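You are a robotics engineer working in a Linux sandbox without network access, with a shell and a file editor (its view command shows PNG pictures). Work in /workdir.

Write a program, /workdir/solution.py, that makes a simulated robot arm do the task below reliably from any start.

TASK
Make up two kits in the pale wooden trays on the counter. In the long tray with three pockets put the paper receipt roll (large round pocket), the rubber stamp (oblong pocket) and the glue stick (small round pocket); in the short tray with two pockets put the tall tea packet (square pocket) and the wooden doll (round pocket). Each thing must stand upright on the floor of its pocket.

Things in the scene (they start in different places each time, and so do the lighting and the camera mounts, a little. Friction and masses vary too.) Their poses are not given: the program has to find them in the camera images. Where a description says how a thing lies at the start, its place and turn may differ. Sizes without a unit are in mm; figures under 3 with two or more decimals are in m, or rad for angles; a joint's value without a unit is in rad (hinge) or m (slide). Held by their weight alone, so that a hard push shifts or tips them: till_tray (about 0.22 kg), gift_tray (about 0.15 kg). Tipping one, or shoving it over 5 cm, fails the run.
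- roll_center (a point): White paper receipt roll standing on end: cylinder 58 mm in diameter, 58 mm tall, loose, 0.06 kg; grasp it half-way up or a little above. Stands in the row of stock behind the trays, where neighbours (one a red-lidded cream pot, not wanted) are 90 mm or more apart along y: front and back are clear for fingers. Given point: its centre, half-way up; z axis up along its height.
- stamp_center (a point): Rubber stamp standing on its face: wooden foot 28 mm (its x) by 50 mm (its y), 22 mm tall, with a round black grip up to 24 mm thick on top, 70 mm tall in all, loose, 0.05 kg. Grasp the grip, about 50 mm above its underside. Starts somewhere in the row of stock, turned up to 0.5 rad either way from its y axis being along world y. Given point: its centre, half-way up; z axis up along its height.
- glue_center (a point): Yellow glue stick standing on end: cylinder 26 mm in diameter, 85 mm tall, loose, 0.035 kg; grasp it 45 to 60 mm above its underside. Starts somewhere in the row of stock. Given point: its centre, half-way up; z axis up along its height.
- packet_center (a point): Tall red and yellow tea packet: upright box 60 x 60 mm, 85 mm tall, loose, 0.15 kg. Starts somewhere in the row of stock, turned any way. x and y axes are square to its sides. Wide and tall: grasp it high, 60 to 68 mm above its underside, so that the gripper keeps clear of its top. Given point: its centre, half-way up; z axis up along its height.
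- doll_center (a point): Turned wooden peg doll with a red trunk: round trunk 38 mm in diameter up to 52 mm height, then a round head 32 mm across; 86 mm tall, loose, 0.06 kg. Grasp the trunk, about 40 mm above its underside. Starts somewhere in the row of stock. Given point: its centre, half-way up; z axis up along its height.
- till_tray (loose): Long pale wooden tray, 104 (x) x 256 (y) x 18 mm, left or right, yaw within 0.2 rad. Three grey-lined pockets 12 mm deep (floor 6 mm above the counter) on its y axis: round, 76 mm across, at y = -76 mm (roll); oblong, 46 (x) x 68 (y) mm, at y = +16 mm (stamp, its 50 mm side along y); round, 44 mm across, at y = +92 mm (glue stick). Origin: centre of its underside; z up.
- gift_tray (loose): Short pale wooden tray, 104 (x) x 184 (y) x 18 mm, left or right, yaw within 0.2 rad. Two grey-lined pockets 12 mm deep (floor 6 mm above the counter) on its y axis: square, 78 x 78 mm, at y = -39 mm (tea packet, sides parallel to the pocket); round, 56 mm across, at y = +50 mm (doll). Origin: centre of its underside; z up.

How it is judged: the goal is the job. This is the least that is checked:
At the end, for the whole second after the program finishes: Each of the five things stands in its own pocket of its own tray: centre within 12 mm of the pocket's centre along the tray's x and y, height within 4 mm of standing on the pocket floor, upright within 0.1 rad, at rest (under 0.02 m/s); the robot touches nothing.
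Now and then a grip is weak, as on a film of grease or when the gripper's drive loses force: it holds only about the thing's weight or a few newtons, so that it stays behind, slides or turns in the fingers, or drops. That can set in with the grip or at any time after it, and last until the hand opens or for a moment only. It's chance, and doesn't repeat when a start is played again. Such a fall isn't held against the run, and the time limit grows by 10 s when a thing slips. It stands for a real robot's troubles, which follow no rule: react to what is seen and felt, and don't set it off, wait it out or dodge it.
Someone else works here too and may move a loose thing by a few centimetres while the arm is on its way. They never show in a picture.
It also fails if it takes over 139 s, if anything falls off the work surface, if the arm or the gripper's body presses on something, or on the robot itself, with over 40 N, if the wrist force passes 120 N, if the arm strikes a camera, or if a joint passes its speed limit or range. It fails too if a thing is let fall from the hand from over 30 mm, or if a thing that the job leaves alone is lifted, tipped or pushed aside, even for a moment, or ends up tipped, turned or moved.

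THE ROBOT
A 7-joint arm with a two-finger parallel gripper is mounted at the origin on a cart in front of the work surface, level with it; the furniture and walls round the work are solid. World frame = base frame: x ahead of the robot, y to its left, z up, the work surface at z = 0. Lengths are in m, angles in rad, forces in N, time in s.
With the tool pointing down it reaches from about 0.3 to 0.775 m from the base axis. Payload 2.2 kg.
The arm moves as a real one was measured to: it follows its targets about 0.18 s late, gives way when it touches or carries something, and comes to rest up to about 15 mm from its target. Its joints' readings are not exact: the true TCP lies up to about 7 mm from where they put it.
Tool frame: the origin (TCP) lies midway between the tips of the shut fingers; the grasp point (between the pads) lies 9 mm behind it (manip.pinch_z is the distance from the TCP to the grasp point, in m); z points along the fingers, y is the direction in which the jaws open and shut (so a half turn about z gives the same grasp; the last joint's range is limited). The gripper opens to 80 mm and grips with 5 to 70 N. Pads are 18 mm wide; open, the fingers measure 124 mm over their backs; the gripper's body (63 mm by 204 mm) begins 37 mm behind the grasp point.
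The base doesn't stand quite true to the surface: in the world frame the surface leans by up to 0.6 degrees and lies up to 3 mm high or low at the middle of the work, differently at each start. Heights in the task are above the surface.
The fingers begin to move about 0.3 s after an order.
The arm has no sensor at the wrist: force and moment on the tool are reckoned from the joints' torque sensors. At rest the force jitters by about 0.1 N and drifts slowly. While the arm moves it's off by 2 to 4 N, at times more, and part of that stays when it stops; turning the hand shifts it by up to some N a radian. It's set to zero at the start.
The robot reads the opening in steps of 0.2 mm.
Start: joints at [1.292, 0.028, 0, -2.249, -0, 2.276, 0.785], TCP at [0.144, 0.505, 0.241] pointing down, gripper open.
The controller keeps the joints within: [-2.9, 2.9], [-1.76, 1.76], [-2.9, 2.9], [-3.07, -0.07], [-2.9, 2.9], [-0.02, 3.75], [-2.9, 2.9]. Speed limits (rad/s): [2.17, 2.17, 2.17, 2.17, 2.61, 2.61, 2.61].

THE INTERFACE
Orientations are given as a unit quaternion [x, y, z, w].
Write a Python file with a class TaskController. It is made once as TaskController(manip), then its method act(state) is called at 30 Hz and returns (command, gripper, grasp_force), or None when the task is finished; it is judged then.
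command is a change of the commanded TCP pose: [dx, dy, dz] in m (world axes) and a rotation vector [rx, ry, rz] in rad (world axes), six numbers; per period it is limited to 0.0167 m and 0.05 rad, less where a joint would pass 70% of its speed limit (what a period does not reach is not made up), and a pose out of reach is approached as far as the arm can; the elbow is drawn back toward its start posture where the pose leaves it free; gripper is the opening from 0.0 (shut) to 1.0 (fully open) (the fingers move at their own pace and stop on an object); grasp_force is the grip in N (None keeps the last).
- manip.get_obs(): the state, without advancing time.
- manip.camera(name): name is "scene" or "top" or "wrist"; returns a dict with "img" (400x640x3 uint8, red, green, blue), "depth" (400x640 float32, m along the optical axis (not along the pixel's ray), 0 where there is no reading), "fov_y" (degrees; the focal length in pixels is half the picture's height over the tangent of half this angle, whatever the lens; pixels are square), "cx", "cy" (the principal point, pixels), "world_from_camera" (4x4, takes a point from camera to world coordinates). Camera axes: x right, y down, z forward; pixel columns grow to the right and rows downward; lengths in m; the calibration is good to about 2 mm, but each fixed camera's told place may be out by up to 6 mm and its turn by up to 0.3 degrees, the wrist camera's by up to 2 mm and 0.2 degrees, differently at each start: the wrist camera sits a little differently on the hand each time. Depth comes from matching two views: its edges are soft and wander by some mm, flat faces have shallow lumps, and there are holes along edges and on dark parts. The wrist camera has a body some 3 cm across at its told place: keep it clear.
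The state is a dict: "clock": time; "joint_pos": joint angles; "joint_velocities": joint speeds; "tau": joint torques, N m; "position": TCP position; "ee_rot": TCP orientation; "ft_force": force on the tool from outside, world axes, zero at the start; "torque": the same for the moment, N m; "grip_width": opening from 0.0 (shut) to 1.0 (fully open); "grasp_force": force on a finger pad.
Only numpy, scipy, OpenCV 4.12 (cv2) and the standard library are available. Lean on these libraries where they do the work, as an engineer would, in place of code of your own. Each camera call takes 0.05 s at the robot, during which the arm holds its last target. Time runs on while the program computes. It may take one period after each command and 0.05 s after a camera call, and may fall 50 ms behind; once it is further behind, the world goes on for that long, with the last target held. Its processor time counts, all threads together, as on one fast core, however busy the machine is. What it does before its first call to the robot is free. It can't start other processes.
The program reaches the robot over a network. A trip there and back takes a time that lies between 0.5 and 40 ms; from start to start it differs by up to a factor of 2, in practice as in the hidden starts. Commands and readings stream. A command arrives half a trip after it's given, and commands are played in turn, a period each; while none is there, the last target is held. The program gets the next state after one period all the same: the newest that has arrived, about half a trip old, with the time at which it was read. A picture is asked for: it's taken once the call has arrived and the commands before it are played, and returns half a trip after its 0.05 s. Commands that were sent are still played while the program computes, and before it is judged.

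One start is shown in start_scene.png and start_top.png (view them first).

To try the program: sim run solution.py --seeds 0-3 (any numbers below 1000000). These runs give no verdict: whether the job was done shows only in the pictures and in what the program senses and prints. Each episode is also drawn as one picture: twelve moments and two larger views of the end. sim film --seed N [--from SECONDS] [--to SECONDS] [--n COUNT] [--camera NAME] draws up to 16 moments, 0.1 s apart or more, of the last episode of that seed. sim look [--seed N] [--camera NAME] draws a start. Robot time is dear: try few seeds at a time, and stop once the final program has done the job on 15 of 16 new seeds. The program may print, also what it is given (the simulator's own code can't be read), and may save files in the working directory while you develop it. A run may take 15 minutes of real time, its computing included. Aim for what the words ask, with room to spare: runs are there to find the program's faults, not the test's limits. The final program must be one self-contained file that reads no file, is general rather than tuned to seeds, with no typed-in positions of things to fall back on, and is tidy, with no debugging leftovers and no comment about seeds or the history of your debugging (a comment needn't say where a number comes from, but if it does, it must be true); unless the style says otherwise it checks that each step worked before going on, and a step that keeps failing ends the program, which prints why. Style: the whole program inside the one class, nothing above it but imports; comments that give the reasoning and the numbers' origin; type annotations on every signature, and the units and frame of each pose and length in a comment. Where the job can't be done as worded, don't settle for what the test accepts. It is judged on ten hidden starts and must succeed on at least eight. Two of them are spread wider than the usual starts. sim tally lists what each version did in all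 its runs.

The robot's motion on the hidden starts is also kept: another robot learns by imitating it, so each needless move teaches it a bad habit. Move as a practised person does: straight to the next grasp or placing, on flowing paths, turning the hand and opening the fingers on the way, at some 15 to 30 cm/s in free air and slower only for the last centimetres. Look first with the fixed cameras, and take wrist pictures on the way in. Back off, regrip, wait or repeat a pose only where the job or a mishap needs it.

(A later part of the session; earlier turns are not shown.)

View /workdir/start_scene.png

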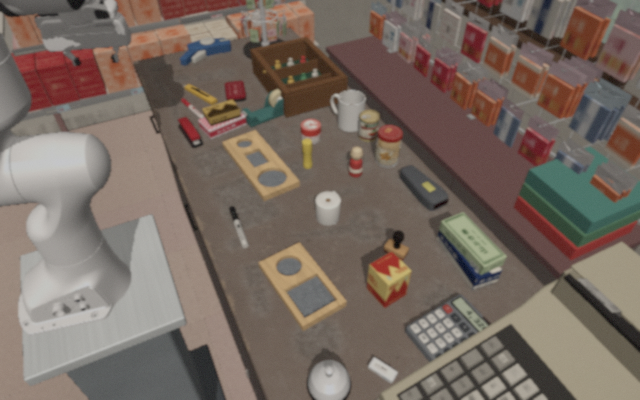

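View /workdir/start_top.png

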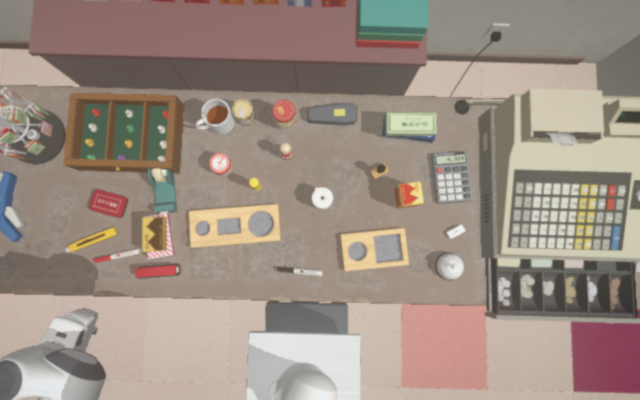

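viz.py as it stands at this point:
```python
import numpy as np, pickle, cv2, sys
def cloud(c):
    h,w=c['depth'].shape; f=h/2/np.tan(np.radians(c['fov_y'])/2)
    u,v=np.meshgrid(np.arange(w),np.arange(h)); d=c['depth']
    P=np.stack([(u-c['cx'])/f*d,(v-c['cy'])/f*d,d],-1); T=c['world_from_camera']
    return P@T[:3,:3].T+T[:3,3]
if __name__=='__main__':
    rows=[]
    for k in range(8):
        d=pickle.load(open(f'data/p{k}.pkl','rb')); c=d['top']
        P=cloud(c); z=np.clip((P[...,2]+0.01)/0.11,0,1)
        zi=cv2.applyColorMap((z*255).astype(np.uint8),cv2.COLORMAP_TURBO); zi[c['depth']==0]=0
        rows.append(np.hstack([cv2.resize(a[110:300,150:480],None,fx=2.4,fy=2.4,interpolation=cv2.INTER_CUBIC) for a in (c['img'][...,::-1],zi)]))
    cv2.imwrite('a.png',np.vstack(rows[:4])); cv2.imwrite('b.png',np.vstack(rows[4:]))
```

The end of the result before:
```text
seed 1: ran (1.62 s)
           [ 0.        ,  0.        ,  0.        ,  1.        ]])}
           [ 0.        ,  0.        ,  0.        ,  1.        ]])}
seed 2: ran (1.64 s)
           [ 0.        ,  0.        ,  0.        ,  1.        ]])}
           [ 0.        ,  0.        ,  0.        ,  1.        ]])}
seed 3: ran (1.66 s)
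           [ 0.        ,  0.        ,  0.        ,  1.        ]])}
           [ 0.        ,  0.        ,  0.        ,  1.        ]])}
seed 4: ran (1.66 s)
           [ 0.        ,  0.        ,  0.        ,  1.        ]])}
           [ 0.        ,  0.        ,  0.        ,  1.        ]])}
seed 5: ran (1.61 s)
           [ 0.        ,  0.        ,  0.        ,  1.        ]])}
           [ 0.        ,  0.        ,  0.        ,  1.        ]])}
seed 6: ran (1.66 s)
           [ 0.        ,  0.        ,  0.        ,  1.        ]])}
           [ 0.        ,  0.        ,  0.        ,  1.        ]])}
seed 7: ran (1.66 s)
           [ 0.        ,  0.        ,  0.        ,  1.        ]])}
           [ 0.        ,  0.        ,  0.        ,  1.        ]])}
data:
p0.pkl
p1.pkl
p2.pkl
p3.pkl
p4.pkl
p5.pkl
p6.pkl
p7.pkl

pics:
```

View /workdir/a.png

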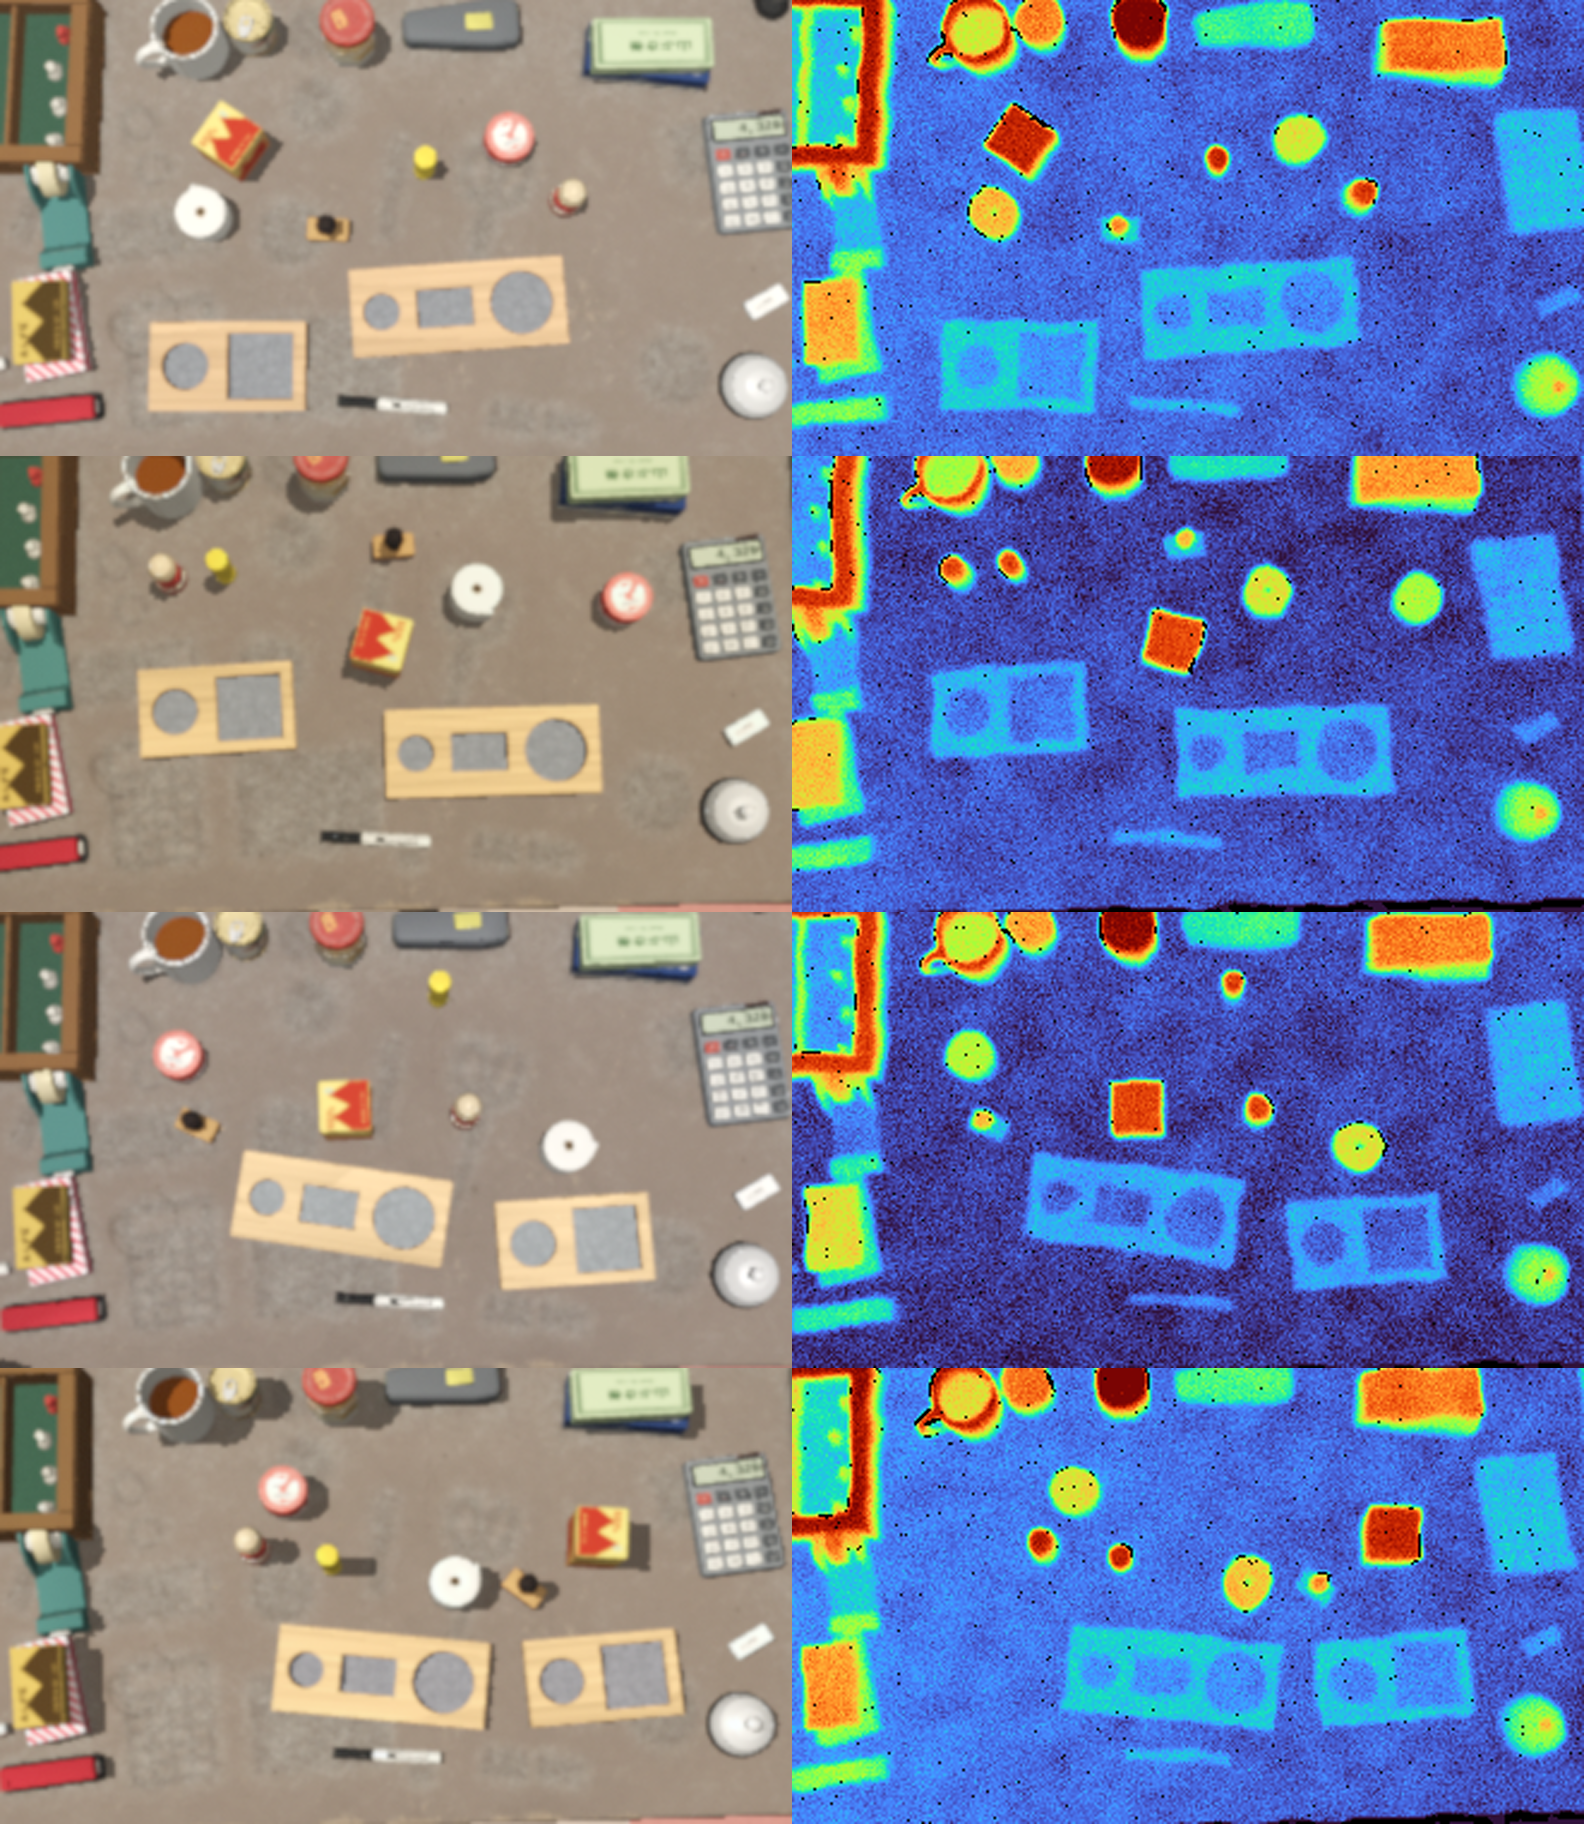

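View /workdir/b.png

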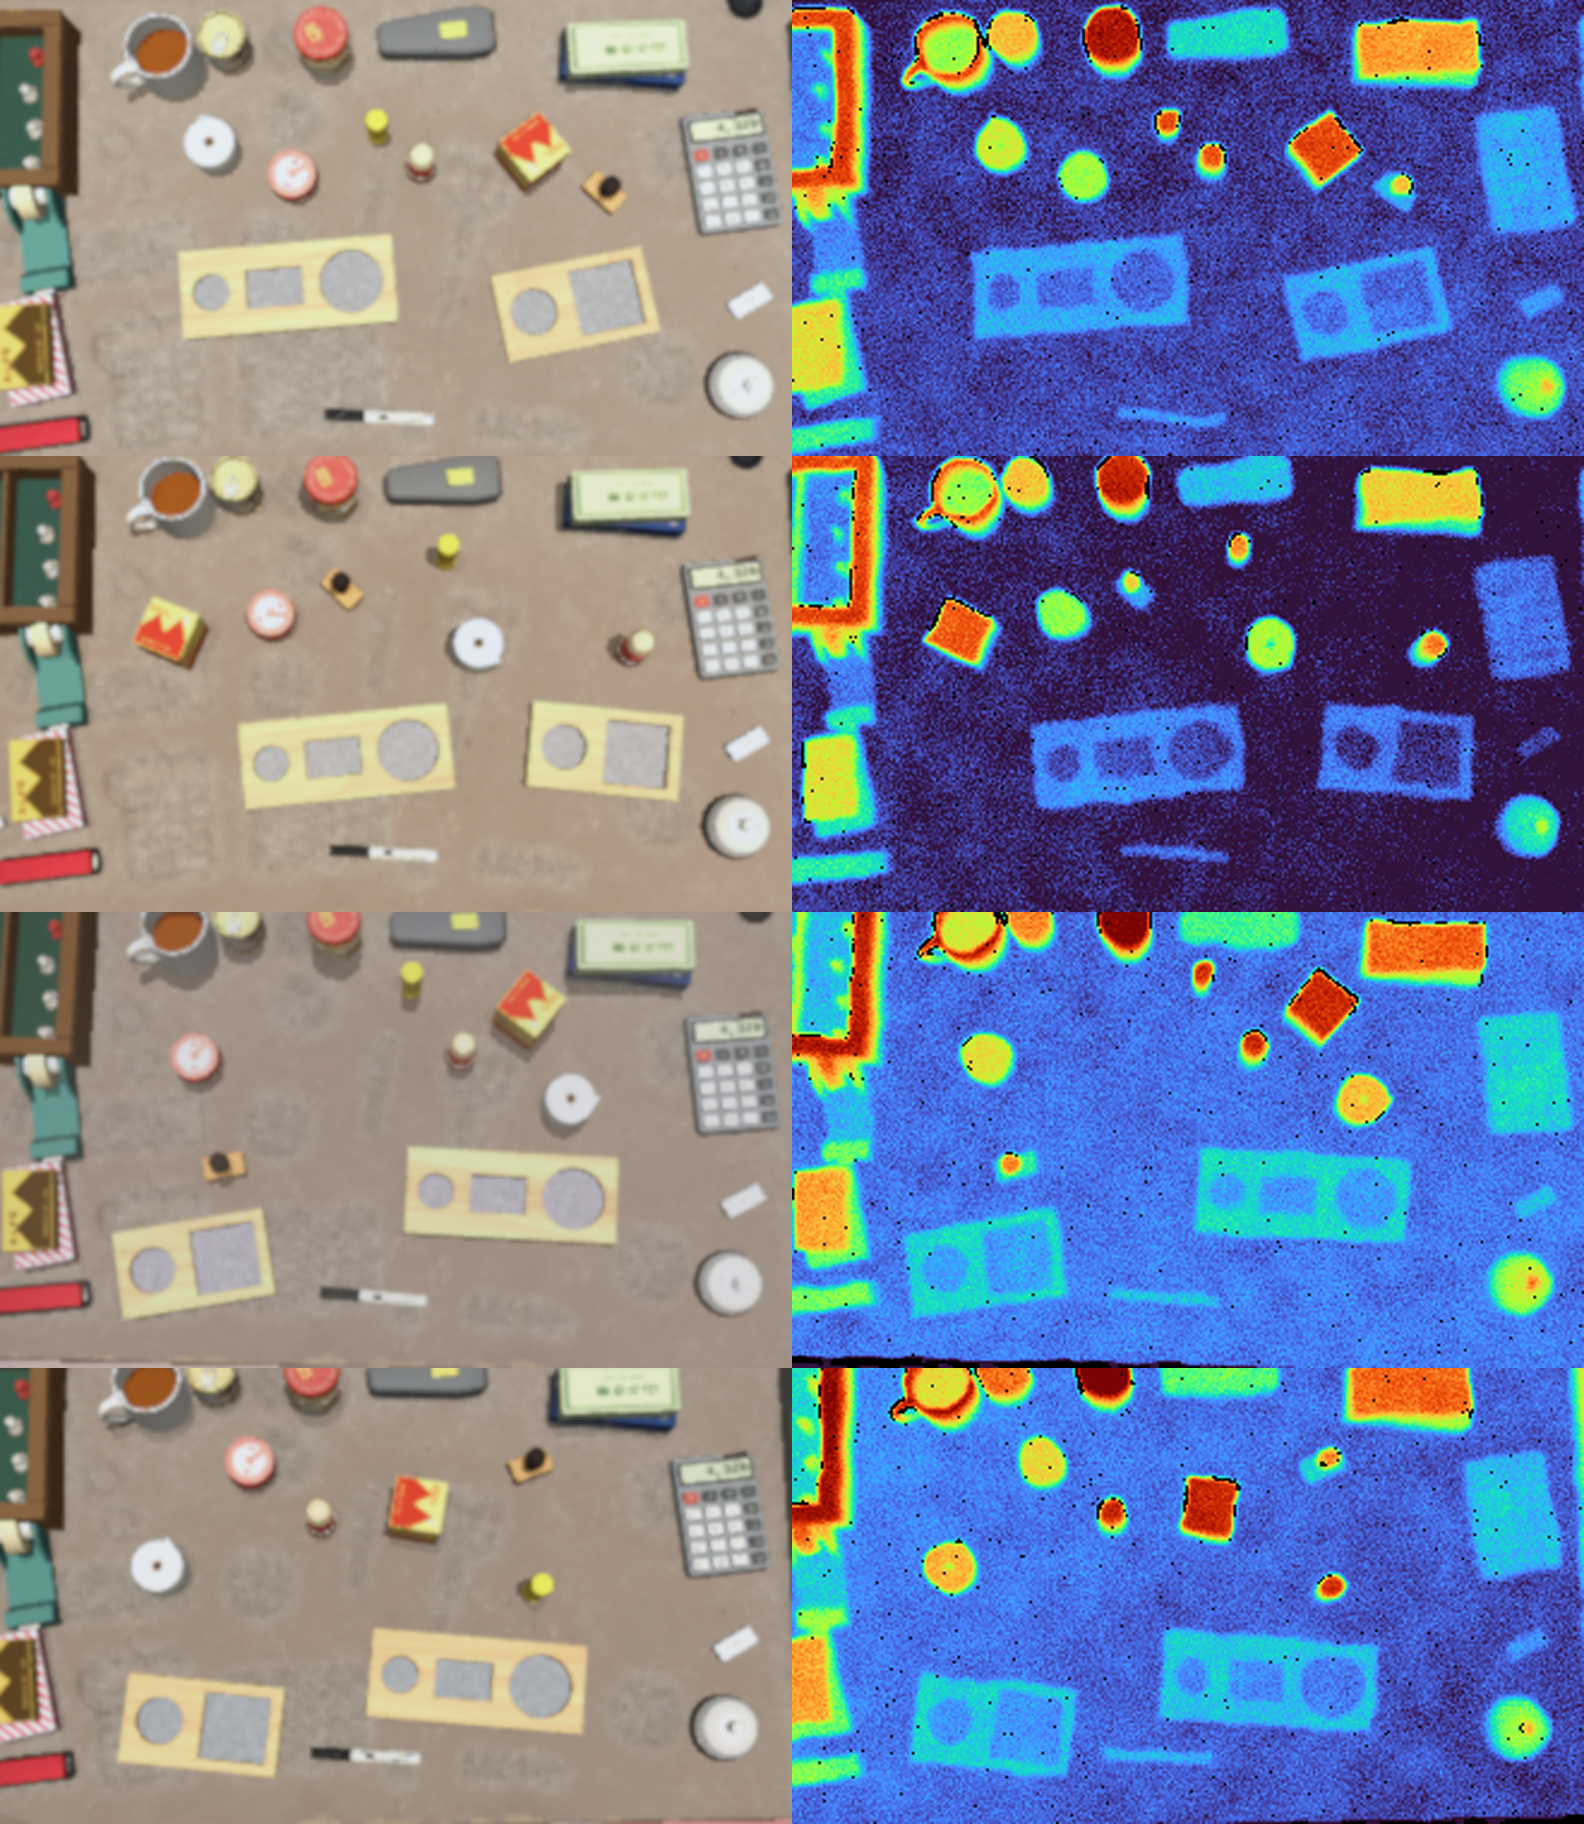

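```bash
cd /workdir; cat > t1.py <<'E'
from viz import *
for k in range(8):
    d=pickle.load(open(f'data/p{k}.pkl','rb')); c=d['top']; P=cloud(c)
    ok=(c['depth']>0)&(P[...,0]>.28)&(P[...,0]<.85)&(abs(P[...,1])<.45)
    Q=P[ok]; m=abs(Q[:,2]-np.median(Q[:,2]))<.008
    for _ in range(4):
        A=np.c_[Q[:,:2],np.ones(len(Q))]; w=np.linalg.lstsq(A[m],Q[m,2],rcond=None)[0]; r=Q[:,2]-A@w; m=abs(r)<.005
    H=P[...,2]-P[...,0]*w[0]-P[...,1]*w[1]-w[2]
    print(k,w.round(4),r[m].std())
    n,l=cv2.connectedComponents((ok&(H>.035)).astype(np.uint8))
    for i in range(1,n):
        mm=l==i
        if mm.sum()<15: continue
        h=np.percentile(H[mm],90); t=mm&(H>h-.012)
        print('   ',P[t].mean(0)[:2].round(3),round(h,3),t.sum(),c['img'][t].mean(0).round())
E
python3 t1.py | head -60
```

```text
0 [-0.001   0.0067  0.0037] 0.00246926040541156
    [0.705 0.4  ] 0.088 710 [154. 114.  74.]
    [0.771 0.073] 0.101 340 [214. 123. 105.]
    [0.77  0.243] 0.079 417 [197. 188. 166.]
    [ 0.75  -0.288] 0.076 932 [209. 222. 182.]
    [0.634 0.211] 0.088 379 [231. 146.  93.]
    [ 0.642 -0.116] 0.054 280 [244. 202. 189.]
    [ 0.612 -0.018] 0.087 47 [251. 234.  98.]
    [ 0.572 -0.188] 0.084 65 [235. 217. 182.]
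    [0.551 0.244] 0.061 270 [251. 250. 240.]
    [0.536 0.097] 0.068 27 [58. 49. 44.]
    [0.423 0.424] 0.063 619 [150. 124.  68.]
    [ 0.352 -0.406] 0.052 265 [237. 235. 229.]
    [0.322 0.404] 0.038 21 [215.  67.  76.]
1 [-0.0097  0.003   0.0036] 0.002451667529795574
    [0.763 0.081] 0.1 371 [201. 110.  90.]
    [0.696 0.405] 0.088 734 [143. 104.  64.]
    [0.756 0.278] 0.082 254 [160. 154. 141.]
    [0.775 0.2  ] 0.071 261 [213. 194. 144.]
    [ 0.745 -0.276] 0.075 958 [200. 210. 164.]
    [ 0.673 -0.001] 0.067 32 [48. 40. 35.]
    [0.643 0.203] 0.084 48 [219. 200.  74.]
    [0.638 0.27 ] 0.083 56 [223. 203. 162.]
    [ 0.61  -0.096] 0.06 248 [241. 239. 221.]
    [ 0.6   -0.276] 0.052 274 [238. 197. 179.]
    [0.549 0.015] 0.086 386 [226. 141.  86.]
    [0.487 0.407] 0.04 35 [118. 151. 136.]
    [0.492 0.427] 0.038 17 [ 92. 142. 128.]
    [0.417 0.427] 0.064 611 [137. 108.  57.]
    [ 0.345 -0.398] 0.053 205 [223. 218. 205.]
    [0.307 0.425] 0.039 61 [198.  57.  62.]
2 [ 0.0067 -0.0007 -0.0059] 0.0024748947623450903
    [0.766 0.071] 0.102 369 [206. 116. 102.]
    [0.696 0.397] 0.088 702 [144. 105.  69.]
    [0.755 0.268] 0.082 233 [169. 165. 160.]
    [0.777 0.19 ] 0.072 258 [220. 204. 162.]
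    [ 0.789 -0.094] 0.039 53 [183. 179. 131.]
    [ 0.749 -0.29 ] 0.077 928 [205. 217. 180.]
    [0.726 0.432] 0.045 15 [190. 188. 174.]
    [ 0.699 -0.054] 0.085 40 [249. 230.  97.]
    [0.622 0.266] 0.053 262 [247. 206. 196.]
    [0.55  0.063] 0.087 374 [231. 146.  95.]
    [ 0.547 -0.079] 0.085 59 [222. 205. 173.]
    [0.54  0.246] 0.067 36 [60. 50. 43.]
    [ 0.503 -0.199] 0.06 274 [249. 245. 237.]
    [0.414 0.42 ] 0.063 675 [151. 124.  69.]
    [ 0.351 -0.409] 0.051 245 [229. 226. 224.]
    [0.317 0.402] 0.04 48 [208.  63.  73.]
3 [0.0017 0.0078 0.0039] 0.0024854577308536133
    [0.771 0.075] 0.102 328 [210. 119. 100.]
    [0.707 0.4  ] 0.089 637 [148. 110.  69.]
    [0.768 0.243] 0.08 407 [172. 164. 144.]
    [ 0.753 -0.285] 0.075 926 [205. 217. 175.]
    [0.652 0.138] 0.053 262 [244. 203. 189.]
    [ 0.58  -0.239] 0.088 400 [229. 148.  92.]
    [0.582 0.175] 0.087 58 [219. 200. 165.]
    [0.562 0.082] 0.085 48 [239. 222.  88.]
    [ 0.531 -0.067] 0.06 284 [246. 245. 234.]
    [ 0.526 -0.152] 0.068 33 [59. 49. 42.]
    [0.496 0.405] 0.041 36 [111. 152. 141.]
```

```bash
cd /workdir; cat > probe2.py <<'E'
import numpy as np, pickle, time
from scipy.spatial.transform import Rotation as R
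class TaskController:
    def __init__(self, manip):
        self.m=manip; self.g=None; self.log=[]; self.pics=[]
    def act(self, s):
        self.s=s
        if self.g is None:
            self.p=s['position'].copy(); self.r=R.from_quat(s['ee_rot']); self.grip=1.; self.g=self.run()
        try: c=next(self.g)
        except StopIteration:
            pickle.dump((self.log,self.pics),open('data/m0.pkl','wb')); return None
        self.log.append((dict(s),self.p.copy(),self.r.as_quat(),self.grip))
        return c,self.grip,20.
    def pic(self,n='wrist'):
        s0=self.m.get_obs(); c=self.m.camera(n); self.pics.append((n,c,s0,self.m.get_obs()))
    def move(self,p,yaw,T,pics=()):
        p0=self.p.copy(); r0=self.r; r1=R.from_euler('z',yaw)*R.from_euler('x',np.pi); dv=(r1*r0.inv()).as_rotvec()
        n=int(T*30)
        for i in range(1,n+1):
            u=i/n; u=u**3*(10-15*u+6*u*u)
            q=p0+(np.array(p)-p0)*u; r=R.from_rotvec(dv*u)*r0
            c=np.r_[q-self.p,(r*self.r.inv()).as_rotvec()]; self.p=q; self.r=r
            if i in pics: self.pic()
            yield c
    def wait(self,T):
        for i in range(int(T*30)): yield np.zeros(6)
    def run(self):
        h=np.pi/2
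        yield from self.move([.536,.097,.13],h,2.5,(40,50,60,70))
        yield from self.wait(1); self.pic()
        yield from self.move([.536,.097,.045],h,1)
        yield from self.wait(1); self.pic()
        self.grip=0; yield from self.wait(1.5); self.pic()
        yield from self.move([.536,.097,.14],h,1)
        yield from self.wait(.7); self.pic()
        yield from self.move([.44,-.05,.14],h,1.2)
        yield from self.wait(.7); self.pic(); self.pic('top'); self.pic('scene')
        yield from self.move([.44,-.05,.085],h,.7)
        yield from self.wait(.7); self.pic()
        yield from self.move([.44,-.05,.03],h,2)
        yield from self.wait(.5); self.pic()
        self.grip=.6; yield from self.wait(1)
        yield from self.move([.44,-.05,.16],h,1)
        yield from self.move([.57,-.188,.16],h,1.2)
        yield from self.wait(.7); self.pic()
        yield from self.move([.612,-.018,.16],h,1.2)
        yield from self.wait(.7); self.pic()
        yield from self.move([.6,.22,.16],h,1.4)
        yield from self.wait(.7); self.pic()
E
sim run probe2.py --seeds 0; cat > t2.py <<'E'
from viz import *
from scipy.spatial.transform import Rotation as R
log,pics=pickle.load(open('data/m0.pkl','rb'))
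np.set_printoptions(precision=1,suppress=True,linewidth=200)
for i,(s,p,q,g) in enumerate(log):
    if i%4==0: print(i,'%.2f'%s['clock'],p*1e3,(s['position']-p)*1e3,(R.from_quat(s['ee_rot'])*R.from_quat(q).inv()).as_rotvec()*1e3,s['ft_force'],g,'%.1f %.1f'%(s['grip_width']*80,s['grasp_force']))
ims=[]
for n,c,s0,s1 in pics:
    if n=='wrist':
        T=c['world_from_camera']; r=R.from_quat(s1['ee_rot'])
        print('%.3f %.3f'%(s0['clock'],s1['clock']),r.inv().apply(T[:3,3]-s1['position'])*1e3,(r.inv()*R.from_matrix(T[:3,:3])).as_rotvec()*1e3)
    P=cloud(c); z=np.clip((P[...,2]+0.01)/0.11,0,1)
    zi=cv2.applyColorMap((z*255).astype(np.uint8),cv2.COLORMAP_TURBO); zi[c['depth']==0]=0
    ims.append(np.hstack([c['img'][...,::-1],zi]))
for j in range(0,len(ims),4): cv2.imwrite(f'w{j//4}.png',np.vstack(ims[j:j+4]))
E
python3 t2.py
```

```text
seed 0: ran (25.28 s, 0.07 s of it while the program computed)
  peaks (forces smoothed over 0.04 s; joint_speed as a share of its limit): {'wrist_N': 13.05, 'joint_speed': 0.43}
seed 0 drawn, picture: /workdir/pics/film_9_0.png
1 run
0 0.00 [144.6 505.1 242. ] [-0.  0.  0.] [ 0. -0. -0.] [0. 0. 0.] 1.0 80.0 0.0
4 0.12 [145.6 504.  241.7] [-1.   1.1  0.3] [ 0.  -0.  -0.7] [ 0.2 -0.1  0. ] 1.0 80.0 0.0
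8 0.25 [150.2 499.3 240.4] [-5.6  5.8  1.6] [ 0. -0. -4.] [-0.1 -0.3  0.1] 1.0 80.0 0.0
12 0.38 [160.  489.  237.6] [-14.4  15.8   4.4] [  0.1  -0.1 -13. ] [-0.8 -0.6  0.1] 1.0 80.0 0.0
16 0.52 [176.1 472.3 233. ] [-25.5  30.2   8.1] [ -1.9   0.3 -33.2] [-1.9  0.5 -1.3] 1.0 80.0 0.0
20 0.65 [198.5 448.9 226.6] [-36.6  45.2   9.8] [-11.5   2.9 -50.2] [-1.2  1.8  1.2] 1.0 80.0 0.0
24 0.78 [226.7 419.4 218.5] [-46.   59.3  11.2] [-17.8   5.3 -63.9] [-2.8  3.8  0.1] 1.0 80.0 0.0
28 0.92 [259.9 384.8 209. ] [-53.3  70.8  13.3] [-19.8   7.7 -76.3] [-1.3  0.7 -1. ] 1.0 80.0 0.0
32 1.05 [296.7 346.5 198.5] [-58.4  78.6  15.7] [-20.2   8.3 -86.2] [-1.3  1.4 -2.1] 1.0 80.0 0.0
36 1.18 [335.4 306.1 187.4] [-61.3  82.3  17.6] [-19.6   8.  -93.5] [-1.7  3.1 -1.1] 1.0 80.0 0.0
40 1.42 [374.3 265.5 176.3] [-35.   49.5  12.6] [-12.8   8.1 -79.8] [-1.   0.5 -1.6] 1.0 80.0 0.0
44 1.55 [411.8 226.5 165.6] [-49.6  58.   19.1] [ -8.4   7.3 -90.8] [-2.3  1.1 -1.5] 1.0 80.0 0.0
48 1.68 [446.  190.9 155.8] [-63.1  68.5  24.2] [ -5.9   1.1 -81.6] [-4.   2.2  0.5] 1.0 80.0 0.0
52 1.92 [475.6 160.  147.3] [-44.7  35.1  15.7] [ -9.1  -3.7 -64.2] [ 0.3 -0.6 -1.6] 1.0 80.0 0.0
56 2.05 [499.5 135.1 140.4] [-51.5  40.2  16.5] [-10.2  -2.7 -63.2] [-2.2  1.  -1.1] 1.0 80.0 0.0
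60 2.27 [517.1 116.7 135.4] [-32.   21.2  12.6] [ -8.7  -4.4 -45.2] [-5.1  0.8 -0.1] 1.0 80.0 0.0
64 2.41 [528.5 104.8 132.2] [-27.3  14.6  10.3] [-14.1  -5.  -44.7] [-3.6  0.5 -1.7] 1.0 80.0 0.0
68 2.54 [534.2  98.8 130.5] [-21.9  10.6   8.1] [-16.3  -6.  -36.1] [-3.5  1.3 -0.6] 1.0 80.0 0.0
72 2.77 [535.9  97.1 130. ] [-9.1 -0.4  3.9] [-19.1  -8.8 -25. ] [-2.9  0.8 -1.4] 1.0 80.0 0.0
76 2.90 [536.  97. 130.] [-6.  -2.4  2.5] [-19.1  -8.8 -21.9] [-2.7  0.3 -0.6] 1.0 80.0 0.0
80 3.03 [536.  97. 130.] [-4.8 -1.7  2. ] [-16.1  -8.6 -20.8] [-1.8  1.2 -1.4] 1.0 80.0 0.0
84 3.17 [536.  97. 130.] [-4.5 -0.6  1.8] [-12.3  -8.1 -20.5] [-1.1  0.2 -1.9] 1.0 80.0 0.0
88 3.30 [536.  97. 130.] [-4.4 -0.1  1.5] [ -8.7  -7.1 -20.9] [-2.1  0.2 -0.7] 1.0 80.0 0.0
92 3.43 [536.  97. 130.] [-4.3  0.3  1.2] [ -5.3  -6.1 -21.6] [-3.2 -0.2 -0.8] 1.0 80.0 0.0
96 3.57 [536.  97. 130.] [-4.3  0.6  0.9] [ -2.1  -5.1 -22.3] [-4.2  0.9 -0.1] 1.0 80.0 0.0
100 3.70 [536.  97. 130.] [-4.2  1.   0.7] [  1.1  -4.2 -22.9] [-3.8  0.7 -1. ] 1.0 80.0 0.0
104 3.83 [536.  97. 130.] [-4.2  1.3  0.5] [  3.7  -3.4 -22.8] [-3.6 -0.1 -0.9] 1.0 80.0 0.0
108 4.06 [536.   97.  128.4] [-4.   1.1  1.8] [  4.8  -2.6 -19.6] [-4.3  1.3 -0.4] 1.0 80.0 0.0
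112 4.19 [536.   97.  119.6] [-4.   1.1 10.4] [  5.2  -2.2 -18.2] [-4.1  1.4 -0.7] 1.0 80.0 0.0
116 4.33 [536.  97. 103.] [-4.4  1.3 26. ] [  6.3   0.  -17.2] [-4.1  1.2 -1.3] 1.0 80.0 0.0
120 4.46 [536.   97.   82.2] [-4.8  1.1 40.5] [  5.8   2.6 -17.3] [-1.9 -0.1  1.3] 1.0 80.0 0.0
124 4.59 [536.   97.   62.8] [-4.8  0.6 44.9] [  1.5   2.6 -16.6] [-3.8  0.5  0.7] 1.0 80.0 0.0
128 4.72 [536.   97.   49.9] [-6.  -0.2 36.6] [ -4.9   3.5 -15.1] [-3.9  1.1 -0.5] 1.0 80.0 0.0
132 4.86 [536.   97.   45.2] [-7.8 -1.  20.2] [-10.3   5.6 -13.5] [-3.4 -0.6 -1.7] 1.0 80.0 0.0
136 4.99 [536.  97.  45.] [-8.3 -1.3  6.2] [-12.7   7.1 -12.9] [-3.9  0.4 -1.2] 1.0 80.0 0.0
140 5.12 [536.  97.  45.] [-7.4 -1.1  0.8] [-11.7   7.5 -13.3] [-3.5 -0.1 -0.5] 1.0 80.0 0.0
144 5.26 [536.  97.  45.] [-6.  -0.7  1.1] [ -8.8   5.8 -14.3] [-4.  -1.   0.8] 1.0 80.0 0.0
148 5.39 [536.  97.  45.] [-4.9 -0.3  1.6] [ -6.1   4.4 -15.2] [-3.4  0.7 -0.5] 1.0 80.0 0.0
152 5.53 [536.  97.  45.] [-4.8 -0.1  1.6] [ -3.9   4.6 -15.9] [-3.4 -0.5 -0.6] 1.0 80.0 0.0
156 5.66 [536.  97.  45.] [-4.9  0.1  1.5] [ -2.    5.2 -16.3] [-3.6 -0.2 -0.9] 1.0 80.0 0.0
160 5.79 [536.  97.  45.] [-4.9  0.2  1.4] [ -1.3   5.6 -14.9] [-3.3 -0.1 -0.8] 1.0 80.0 0.0
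164 5.92 [536.  97.  45.] [-4.8  0.1  1.4] [ -0.9   5.8 -12.8] [-3.  -0.2 -1. ] 1.0 80.0 0.0
168 6.16 [536.  97.  45.] [-4.8 -0.2  1.3] [-0.5  6.1 -9.6] [-3.1  0.9 -1.6] 0 80.0 0.0
172 6.29 [536.  97.  45.] [-4.8 -0.2  1.2] [-0.3  6.3 -8.5] [-2.7  0.6 -1.7] 0 80.0 0.0
176 6.42 [536.  97.  45.] [-4.8 -0.2  1.2] [-0.1  6.4 -6.6] [-2.7  0.8 -1.3] 0 79.3 0.0
180 6.56 [536.  97.  45.] [-4.7 -0.2  1.1] [ 0.   6.6 -4.7] [-2.9  0.7 -1.3] 0 68.4 0.0
184 6.69 [536.  97.  45.] [-4.7 -0.4  1.1] [ 0.2  6.7 -3. ] [-2.9  1.5 -1.1] 0 55.3 0.0
188 6.83 [536.  97.  45.] [-4.7 -0.5  1.1] [ 0.4  6.9 -1.3] [-3.4  1.7 -1.3] 0 42.2 0.0
192 6.96 [536.  97.  45.] [-4.4 -0.5  1.2] [0.6 6.5 0.3] [-3.8  1.5 -0.7] 0 28.9 0.1
196 7.09 [536.  97.  45.] [-4.2 -0.5  1.2] [0.9 6.3 1.8] [-4.4  1.7 -1.9] 0 23.3 19.8
200 7.22 [536.  97.  45.] [-4.3 -0.6  1.2] [1.1 6.5 3.3] [-3.8  2.  -1.4] 0 23.3 19.8
204 7.36 [536.  97.  45.] [-4.3 -0.6  1.2] [1.3 6.6 4.7] [-3.6  1.6 -1.4] 0 23.3 19.8
208 7.49 [536.  97.  45.] [-4.2 -0.6  1.1] [1.4 6.6 5.3] [-3.4  1.4 -1.2] 0 23.0 19.8
212 7.72 [536.   97.   45.8] [-4.2 -0.6  0.3] [1.3 6.7 5.5] [-3.1  1.7 -1.2] 0 23.0 19.8
216 7.86 [536.   97.   53.2] [-4.2 -0.6 -7.1] [1.4 6.7 5.5] [-2.9  1.6 -1.1] 0 23.0 19.8
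220 7.99 [536.   97.   69.9] [ -3.9  -0.5 -23.6] [1.1 6.2 5.7] [-3.1  1.2 -2.3] 0 23.0 19.8
224 8.12 [536.   97.   92.5] [ -1.8  -0.2 -42.9] [1.2 0.2 6.2] [-3.1  1.8 -2.5] 0 23.3 19.8
228 8.26 [536.   97.  115.1] [  0.7   0.5 -52.9] [ 2.2 -3.6  6.7] [-3.4  0.6 -3. ] 0 23.3 19.8
232 8.39 [536.   97.  131.8] [  3.    1.5 -47.2] [ 4.5 -5.1  7. ] [-4.5  1.5 -2.4] 0 23.3 19.8
236 8.53 [536.   97.  139.2] [  4.3   2.1 -29.5] [ 7.2 -6.9  7. ] [-3.5 -0.2 -2.3] 0 23.3 19.8
240 8.66 [536.  97. 140.] [  4.6   2.1 -11.1] [ 9.1 -8.6  6.7] [-4.3  0.3 -0.6] 0 23.3 19.8
244 8.79 [536.  97. 140.] [ 4.4  1.8 -2.3] [ 9.7 -8.9  6.4] [-2.7  0.7 -1.3] 0 23.3 19.8
248 8.93 [536.  97. 140.] [ 4.   1.6 -1.7] [ 9.2 -7.4  6.3] [-2.8  1.3 -1.5] 0 23.3 19.8
252 9.06 [536.  97. 140.] [ 3.9  1.5 -1.8] [ 8.9 -6.6  6.3] [-4.   0.4 -1.9] 0 23.3 19.8
256 9.19 [536.  97. 140.] [ 3.8  1.6 -1.8] [ 8.9 -6.4  6.3] [-3.9  0.2 -1.7] 0 23.3 19.8
260 9.32 [536.  97. 140.] [ 3.8  1.6 -1.8] [ 8.9 -6.4  6.3] [-3.9  0.5 -1.6] 0 23.3 19.8
264 9.55 [534.9  95.3 140. ] [ 4.9  3.3 -1.8] [ 8.9 -6.3  6.3] [-3.8  0.2 -1.7] 0 23.3 19.8
268 9.68 [528.7  85.8 140. ] [11.2 12.7 -1.8] [ 8.9 -6.3  6.2] [-3.9 -0.2 -1.7] 0 23.3 19.8
272 9.82 [515.9  66.1 140. ] [23.9 30.  -2.2] [ 8.2 -5.3  3. ] [-2.   0.9  0.2] 0 23.3 19.8
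276 9.95 [497.9  38.7 140. ] [37.5 48.3 -5. ] [ 5.1  3.6 -9.6] [-2.1  0.7 -0.9] 0 23.3 19.8
280 10.08 [478.1   8.3 140. ] [46.5 59.4 -7.4] [  1.2  14.4 -23.9] [-2.1  4.2 -0.8] 0 23.3 19.8
284 10.22 [460.1 -19.1 140. ] [49.2 57.6 -7.9] [ -0.7  18.4 -31.3] [-1.8  0.  -2.5] 0 23.3 19.9
288 10.35 [447.3 -38.8 140. ] [43.4 44.1 -7.4] [ -1.4  19.9 -36.2] [-3.4 -0.2 -1. ] 0 23.3 19.8
292 10.48 [441.1 -48.3 140. ] [31.  25.1 -6.4] [ -0.8  20.1 -38.5] [-3.7  1.8 -1. ] 0 23.3 19.8
296 10.62 [440. -50. 140.] [17.7  8.6 -5.4] [  0.8  19.1 -38.1] [-3.3  0.3 -0.6] 0 23.3 19.9
300 10.75 [440. -50. 140.] [ 9.8  1.7 -4.6] [  2.4  17.4 -35.6] [-3.8  0.8 -0.7] 0 23.3 19.8
304 10.88 [440. -50. 140.] [ 7.3  1.3 -4.2] [  3.   16.  -32.9] [-3.3  1.9  0.4] 0 23.3 19.8
308 11.02 [440. -50. 140.] [ 6.8  1.5 -4.2] [  2.9  15.6 -31.7] [-2.5  1.4 -1.4] 0 23.3 19.8
312 11.15 [440. -50. 140.] [ 6.9  2.  -4.3] [  3.   15.4 -30.6] [-3.4  0.8 -1.9] 0 23.3 19.9
316 11.28 [440. -50. 140.] [ 6.9  2.2 -4.3] [  3.2  15.4 -30.1] [-3.9  0.5 -2.4] 0 23.3 19.9
320 11.69 [440.  -50.  138.7] [ 6.9  2.1 -3. ] [  3.4  15.4 -30.3] [-4.   0.9 -2.3] 0 23.3 19.8
324 11.82 [440.  -50.  128.5] [6.9 2.1 7.2] [  3.5  15.2 -30.2] [-3.5  0.9 -2.2] 0 23.3 19.8
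328 11.96 [440. -50. 110.] [ 6.3  2.2 24.8] [  3.3  12.4 -30. ] [-1.4  1.1 -2.2] 0 23.3 19.8
332 12.09 [440. -50.  93.] [ 4.4  2.3 36.3] [  1.8   6.1 -28.8] [-2.4  0.8  0.7] 0 23.3 19.8
336 12.22 [440.  -50.   85.4] [ 2.4  2.  29.6] [ -1.9   3.4 -26.2] [-2.8  1.5 -0.2] 0 23.3 19.8
340 12.36 [440. -50.  85.] [ 0.8  1.8 12.7] [ -5.7   6.5 -23.5] [-3.3  0.8  0.3] 0 23.3 19.8
344 12.49 [440. -50.  85.] [-0.8  1.7  1.3] [ -7.5  10.9 -22.4] [-0.   0.9 -0.9] 0 23.3 19.8
348 12.62 [440. -50.  85.] [-1.1  1.7 -1.4] [ -7.5  11.6 -22.4] [-1.7  1.6 -1.2] 0 23.3 19.8
352 12.76 [440. -50.  85.] [-0.9  1.7 -1.3] [ -7.1  10.6 -22.6] [-1.4  1.9 -0.5] 0 23.3 19.8
356 12.89 [440. -50.  85.] [-0.8  1.7 -1.3] [ -6.6  10.3 -22.8] [-1.1  1.7 -0.5] 0 23.3 19.9
360 13.03 [440. -50.  85.] [-0.8  1.8 -1.3] [ -6.1  10.2 -23. ] [-1.   1.3 -0.5] 0 23.3 19.8
364 13.26 [440.  -50.   84.7] [-0.8  1.8 -1. ] [ -5.5  10.1 -23.3] [-1.   1.3 -0.6] 0 23.3 19.8
368 13.39 [440.  -50.   83.5] [-0.8  1.9  0.1] [ -5.2  10.  -23.3] [-1.4  1.2 -0.3] 0 23.3 19.8
372 13.53 [440.  -50.   81.1] [-0.7  1.9  2.6] [ -4.9   9.7 -23.4] [-2.1  1.8 -0.1] 0 23.3 19.9
376 13.66 [440.  -50.   77.2] [-0.5  2.   6.6] [ -4.5   8.6 -23.5] [-2.   0.6 -0.7] 0 23.3 19.8
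380 13.79 [440.  -50.   72.1] [-0.2  1.9 11. ] [ -4.4   7.1 -23.6] [-1.7  1.1 -0.4] 0 23.3 19.8
384 13.93 [440.  -50.   65.9] [-0.3  1.9 14.2] [ -4.6   6.3 -23.6] [-3.9  0.9 -0.1] 0 23.3 19.8
388 14.06 [440.  -50.   59.2] [-0.8  1.9 15.8] [ -5.    6.3 -23.4] [-4.   2.6 -0.7] 0 23.3 19.9
392 14.19 [440.  -50.   52.4] [-1.6  2.  16.2] [ -5.5   6.6 -23.1] [-2.7 -0.2  0. ] 0 23.3 19.8
396 14.32 [440.  -50.   45.9] [-2.6  2.  15.7] [ -6.    6.9 -22.8] [-3.1  0.2 -1.3] 0 23.3 19.9
400 14.46 [440.  -50.   40.2] [-3.8  2.1 14.5] [ -6.5   7.1 -22.6] [-2.8 -0.8 -1.3] 0 23.3 19.8
404 14.59 [440.  -50.   35.7] [-3.5  1.8 14.4] [ -7.2   2.4 -22.8] [-6.2 -0.1  7.2] 0 23.0 19.7
408 14.72 [440.  -50.   32.5] [-3.3  1.7 17.6] [ -6.7   1.5 -23.1] [-6.3  0.   7. ] 0 23.0 19.7
412 14.86 [440.  -50.   30.7] [-2.9  1.7 19.2] [ -6.6  -0.8 -23.3] [-5.9 -0.1  8.9] 0 23.0 19.8
416 14.99 [440.  -50.   30.1] [-2.3  1.7 19.5] [ -6.6  -4.1 -23.4] [-5.8  0.4 10.6] 0 22.8 19.9
420 15.12 [440. -50.  30.] [-1.8  1.6 19.4] [ -6.6  -6.4 -23.5] [-7.2  0.4 12.4] 0 22.8 20.0
424 15.26 [440. -50.  30.] [-1.8  1.6 19.4] [ -6.4  -6.8 -23.6] [-7.3 -0.1 12.2] 0 22.8 20.0
428 15.39 [440. -50.  30.] [-1.7  1.6 19.4] [ -6.2  -6.9 -23.8] [-7.3 -0.2 12.2] 0 22.8 20.0
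432 15.53 [440. -50.  30.] [-1.7  1.6 19.4] [ -6.   -6.9 -23.9] [-7.4 -0.3 12.1] 0 22.8 20.0
436 15.75 [440. -50.  30.] [-1.7  1.6 19.4] [ -5.7  -7.  -24.1] [-6.9 -0.3 12.1] 0.6 22.8 20.0
440 15.88 [440. -50.  30.] [-1.7  1.6 19.4] [ -5.6  -7.  -24.2] [-7.1 -0.1 12.1] 0.6 22.8 20.0
444 16.02 [440. -50.  30.] [-1.7  1.6 19.4] [ -5.4  -7.  -24.3] [-7.1  0.1 12.1] 0.6 22.8 20.0
448 16.15 [440. -50.  30.] [-2.5  1.9 16.5] [ -5.3  -5.4 -23.9] [-3.2  0.  -0.6] 0.6 28.1 0.1
452 16.28 [440. -50.  30.] [-5.3  2.3  8.2] [ -5.2   2.1 -23.1] [-4.3  1.4 -0.4] 0.6 41.0 0.0
456 16.42 [440. -50.  30.] [-6.2  2.4  3.2] [ -5.1   6.4 -22.8] [-4.2  0.7 -1.4] 0.6 47.5 0.0
460 16.55 [440. -50.  30.] [-5.6  2.4  2.4] [ -5.    6.5 -22.9] [-1.9  1.5 -1. ] 0.6 48.0 0.0
464 16.68 [440. -50.  30.] [-4.9  2.3  2.7] [ -5.    5.2 -23. ] [-3.1  1.6 -1.5] 0.6 48.0 0.0
468 16.82 [440.  -50.   32.5] [-4.7  2.3  0.3] [ -4.9   4.8 -23.1] [-3.1  1.7 -2.1] 0.6 48.0 0.0
472 16.95 [440.  -50.   45.8] [ -4.6   2.3 -13. ] [ -4.8   4.7 -23.1] [-3.2  1.2 -2.2] 0.6 48.0 0.0
476 17.08 [440.  -50.   71.3] [ -3.3   2.1 -37.6] [ -4.9   2.2 -23.1] [-3.5  2.   0. ] 0.6 48.0 0.0
480 17.22 [440.  -50.  103.1] [ -0.7   2.1 -62.2] [ -4.5  -1.2 -23.2] [-3.7  0.5 -2.6] 0.6 48.0 0.0
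484 17.35 [440.  -50.  132.7] [  2.9   2.3 -70.9] [ -2.1  -0.4 -23.4] [-2.3  0.  -1.3] 0.6 48.0 0.0
488 17.48 [440.  -50.  152.5] [  6.5   2.7 -58.4] [  1.2  -2.2 -23.7] [-3.2 -0.6 -2.1] 0.6 48.0 0.0
492 17.62 [440.  -50.  159.7] [  7.7   3.  -32.6] [  4.   -6.3 -23.5] [-3.5 -0.4 -1.3] 0.6 48.0 0.0
496 17.75 [440.2 -50.2 160. ] [ 6.9  3.2 -9.6] [  5.5 -10.5 -23.3] [-4.5  2.3  0.4] 0.6 48.0 0.0
500 17.88 [444.6 -54.9 160. ] [ 1.8  7.8 -0.4] [  5.9 -12.  -23.5] [-2.8  1.2 -1.8] 0.6 48.0 0.0
504 18.02 [457.5 -68.6 160. ] [-11.6  20.7   0. ] [  5.7 -10.9 -24.6] [-1.1  1.2 -0.9] 0.6 48.0 0.0
508 18.15 [478.8 -91.2 160. ] [-32.1  39.1   0.6] [  4.8 -12.5 -27.1] [-2.6  2.1 -1.6] 0.6 48.0 0.0
512 18.28 [ 505. -119.  160.] [-49.3  55.    3.6] [  3.2 -19.9 -27.6] [-1.8  1.6 -1.9] 0.6 48.0 0.0
516 18.42 [ 531.2 -146.8  160. ] [-57.   60.7   7.3] [ -0.4 -25.6 -28.1] [-5.   0.9  0.3] 0.6 48.0 0.0
520 18.55 [ 552.5 -169.4  160. ] [-54.2  54.5   9.4] [ -6.4 -26.6 -28.2] [-4.6  1.9 -1.2] 0.6 48.0 0.0
524 18.68 [ 565.4 -183.1  160. ] [-42.6  39.3   9. ] [-13.1 -23.1 -27.4] [-5.2  1.4  0.6] 0.6 48.0 0.0
528 18.82 [ 569.8 -187.8  160. ] [-26.6  20.9   6.5] [-18.1 -17.2 -25.8] [-3.5 -0.2 -1.5] 0.6 48.0 0.0
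532 18.95 [ 570. -188.  160.] [-13.1   7.2   3.2] [-20.3 -11.4 -24.1] [-1.8 -0.9 -2. ] 0.6 48.0 0.0
536 19.08 [ 570. -188.  160.] [-6.5  2.   0.7] [-21.   -7.4 -22.5] [-1.9  0.1 -0.5] 0.6 48.0 0.0
540 19.22 [ 570. -188.  160.] [-4.2  1.3  0.2] [-20.9  -5.7 -21.7] [-2.9  2.7 -0.7] 0.6 48.0 0.0
544 19.35 [ 570. -188.  160.] [-3.7  1.3  0.8] [-20.8  -5.6 -21.5] [-4.3  1.5 -2. ] 0.6 48.0 0.0
548 19.48 [ 570. -188.  160.] [-3.4  1.6  1. ] [-20.5  -5.7 -20.9] [-3.6  1.6 -1.7] 0.6 48.0 0.0
552 19.62 [ 570. -188.  160.] [-3.3  1.9  1. ] [-19.8  -5.9 -20.5] [-2.4  2.3 -1. ] 0.6 48.0 0.0
556 19.84 [ 570.9 -184.3  160. ] [-4.2 -1.6  0.9] [-18.6  -6.2 -20.7] [-2.8  2.2 -0.6] 0.6 48.0 0.0
560 19.98 [ 574.3 -170.4  160. ] [ -7.5 -15.1   0.9] [-17.9  -6.3 -20.1] [-3.1  1.4  0.1] 0.6 48.0 0.0
564 20.11 [ 580.6 -145.   160. ] [-12.3 -36.    0.8] [-15.5  -7.  -13.1] [-3.6 -0.1 -0.1] 0.6 48.0 0.0
568 20.24 [ 588.8 -111.8  160. ] [-16.7 -56.4   0.6] [-9.7 -8.6  2.5] [-3.6 -1.8 -2.3] 0.6 48.0 0.0
572 20.38 [597.4 -76.9 160. ] [-18.5 -66.    0.5] [ -3.3 -10.3   9.9] [-3.  -2.  -1.4] 0.6 48.0 0.0
576 20.51 [604.8 -47.  160. ] [-17.7 -59.9   0.9] [  3.6 -12.2  13.8] [-2.7 -0.1 -1.3] 0.6 48.0 0.0
580 20.64 [609.7 -27.1 160. ] [-14.9 -42.    1.9] [  9.9 -13.8  15.6] [-1.5 -0.4 -2. ] 0.6 48.0 0.0
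584 20.77 [611.8 -18.9 160. ] [-10.8 -19.8   2.5] [ 13.6 -14.1  15.7] [-2.8  2.4 -0.7] 0.6 48.0 0.0
588 20.91 [612. -18. 160.] [-7.1 -2.7  2.4] [ 13.8 -13.5  14.3] [-4.5  1.1 -3.2] 0.6 48.0 0.0
592 21.04 [612. -18. 160.] [-5.1  3.   1.9] [ 13.3 -12.7  11.4] [-3.3  0.6 -0.4] 0.6 48.0 0.0
596 21.18 [612. -18. 160.] [-4.4  3.   1.5] [ 13.3 -12.2   9.3] [-4.   0.5  0.4] 0.6 48.0 0.0
600 21.31 [612. -18. 160.] [-4.1  3.   1.5] [ 13.3 -12.1   8.8] [-4.3  0.9  0.6] 0.6 48.0 0.0
604 21.44 [612. -18. 160.] [-4.1  3.   1.5] [ 13.4 -12.1   8.7] [-3.9  1.3  0.9] 0.6 48.0 0.0
608 21.57 [612. -18. 160.] [-4.   2.9  1.6] [ 13.3 -12.1   8.6] [-3.6  1.3  0.4] 0.6 48.0 0.0
612 21.80 [611.9 -16.2 160. ] [-4.   0.8  1.6] [ 13.1 -12.1   8.2] [-3.2  1.9  0.1] 0.6 48.0 0.0
616 21.93 [611.4  -5.9 160. ] [-3.4 -9.5  1.6] [ 13.1 -12.1   8.1] [-3.4  1.8  0.5] 0.6 48.0 0.0
620 22.07 [610.3  16.4 160. ] [ -2.3 -30.5   1.6] [ 13.2 -11.9   7. ] [-3.   0.3  0.9] 0.6 48.0 0.0
624 22.20 [608.6  49.8 160. ] [ -0.5 -54.2   1.5] [ 13.5 -11.3   5.9] [-3.8 -0.3 -2. ] 0.6 48.0 0.0
628 22.33 [606.5  90.4 160. ] [  1.2 -71.2   1.6] [ 15.4 -10.6   6.7] [-2.  -1.2 -0.6] 0.6 48.0 0.0
632 22.47 [604.4 132.4 160. ] [  1.2 -77.    1.6] [17.1 -9.9 10. ] [-3.9 -0.2 -1.5] 0.6 48.0 0.0
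636 22.60 [602.5 170.  160. ] [ -0.4 -71.7   2. ] [18.2 -9.2 13.6] [-3.5  0.4 -0.8] 0.6 48.0 0.0
640 22.73 [601.1 198.3 160. ] [ -2.8 -57.2   2.7] [18.7 -8.6 16. ] [-2.6  0.3 -0.7] 0.6 48.0 0.0
644 22.87 [600.3 214.5 160. ] [ -5.3 -37.    3. ] [18.6 -7.9 16.6] [-3.4  2.5 -0.8] 0.6 48.0 0.0
648 23.00 [600.  219.8 160. ] [ -6.8 -16.5   2.8] [17.9 -7.1 15.5] [-3.9 -1.2  1.9] 0.6 48.0 0.0
652 23.13 [600. 220. 160.] [-7.  -2.9  2.2] [17.6 -6.1 13.3] [-2.5  1.4 -1.5] 0.6 48.0 0.0
656 23.27 [600. 220. 160.] [-6.   0.9  1.7] [17.8 -5.1 10.9] [-5.3  1.9 -0.9] 0.6 48.0 0.0
660 23.40 [600. 220. 160.] [-4.9  0.1  1.4] [17.2 -5.   8.9] [-4.1  1.3 -0.9] 0.6 48.0 0.0
664 23.53 [600. 220. 160.] [-4.2 -0.9  1.5] [16.4 -5.2  7.2] [-3.8  1.6 -0.2] 0.6 48.0 0.0
668 23.67 [600. 220. 160.] [-3.9 -1.5  1.6] [15.6 -5.5  6.4] [-4.  -0.2 -0.6] 0.6 48.0 0.0
1.283 1.383 [ 94.5 -18.7 -95.5] [-289.1 -292.5 1561.3]
1.717 1.817 [ 94.7 -13.8 -96.6] [-285.7 -291.7 1561.1]
2.150 2.242 [ 87.6  -8.7 -94. ] [-286.5 -290.2 1556.3]
2.575 2.667 [ 81.9  -3.1 -93. ] [-286.5 -289.5 1553.5]
3.867 3.958 [ 79.    0.2 -91.9] [-288.1 -289.1 1551.5]
5.958 6.058 [ 79.1   0.2 -91.9] [-288.  -289.1 1551.6]
7.558 7.658 [ 79.    0.2 -91.8] [-287.9 -288.9 1550.7]
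9.358 9.450 [ 79.    0.2 -91.8] [-287.9 -288.9 1550.7]
11.350 11.442 [ 79.    0.2 -91.8] [-287.9 -288.9 1550.6]
13.025 13.125 [ 79.    0.2 -91.8] [-288.1 -289.  1550.6]
15.625 15.717 [ 79.    0.2 -91.8] [-287.9 -289.  1550.6]
19.617 19.708 [ 79.    0.2 -91.8] [-288.1 -289.2 1550.6]
21.608 21.700 [ 79.1   0.2 -91.8] [-287.9 -288.8 1550.6]
23.800 23.900 [ 78.9   0.2 -91.9] [-287.3 -288.6 1550.9]
```

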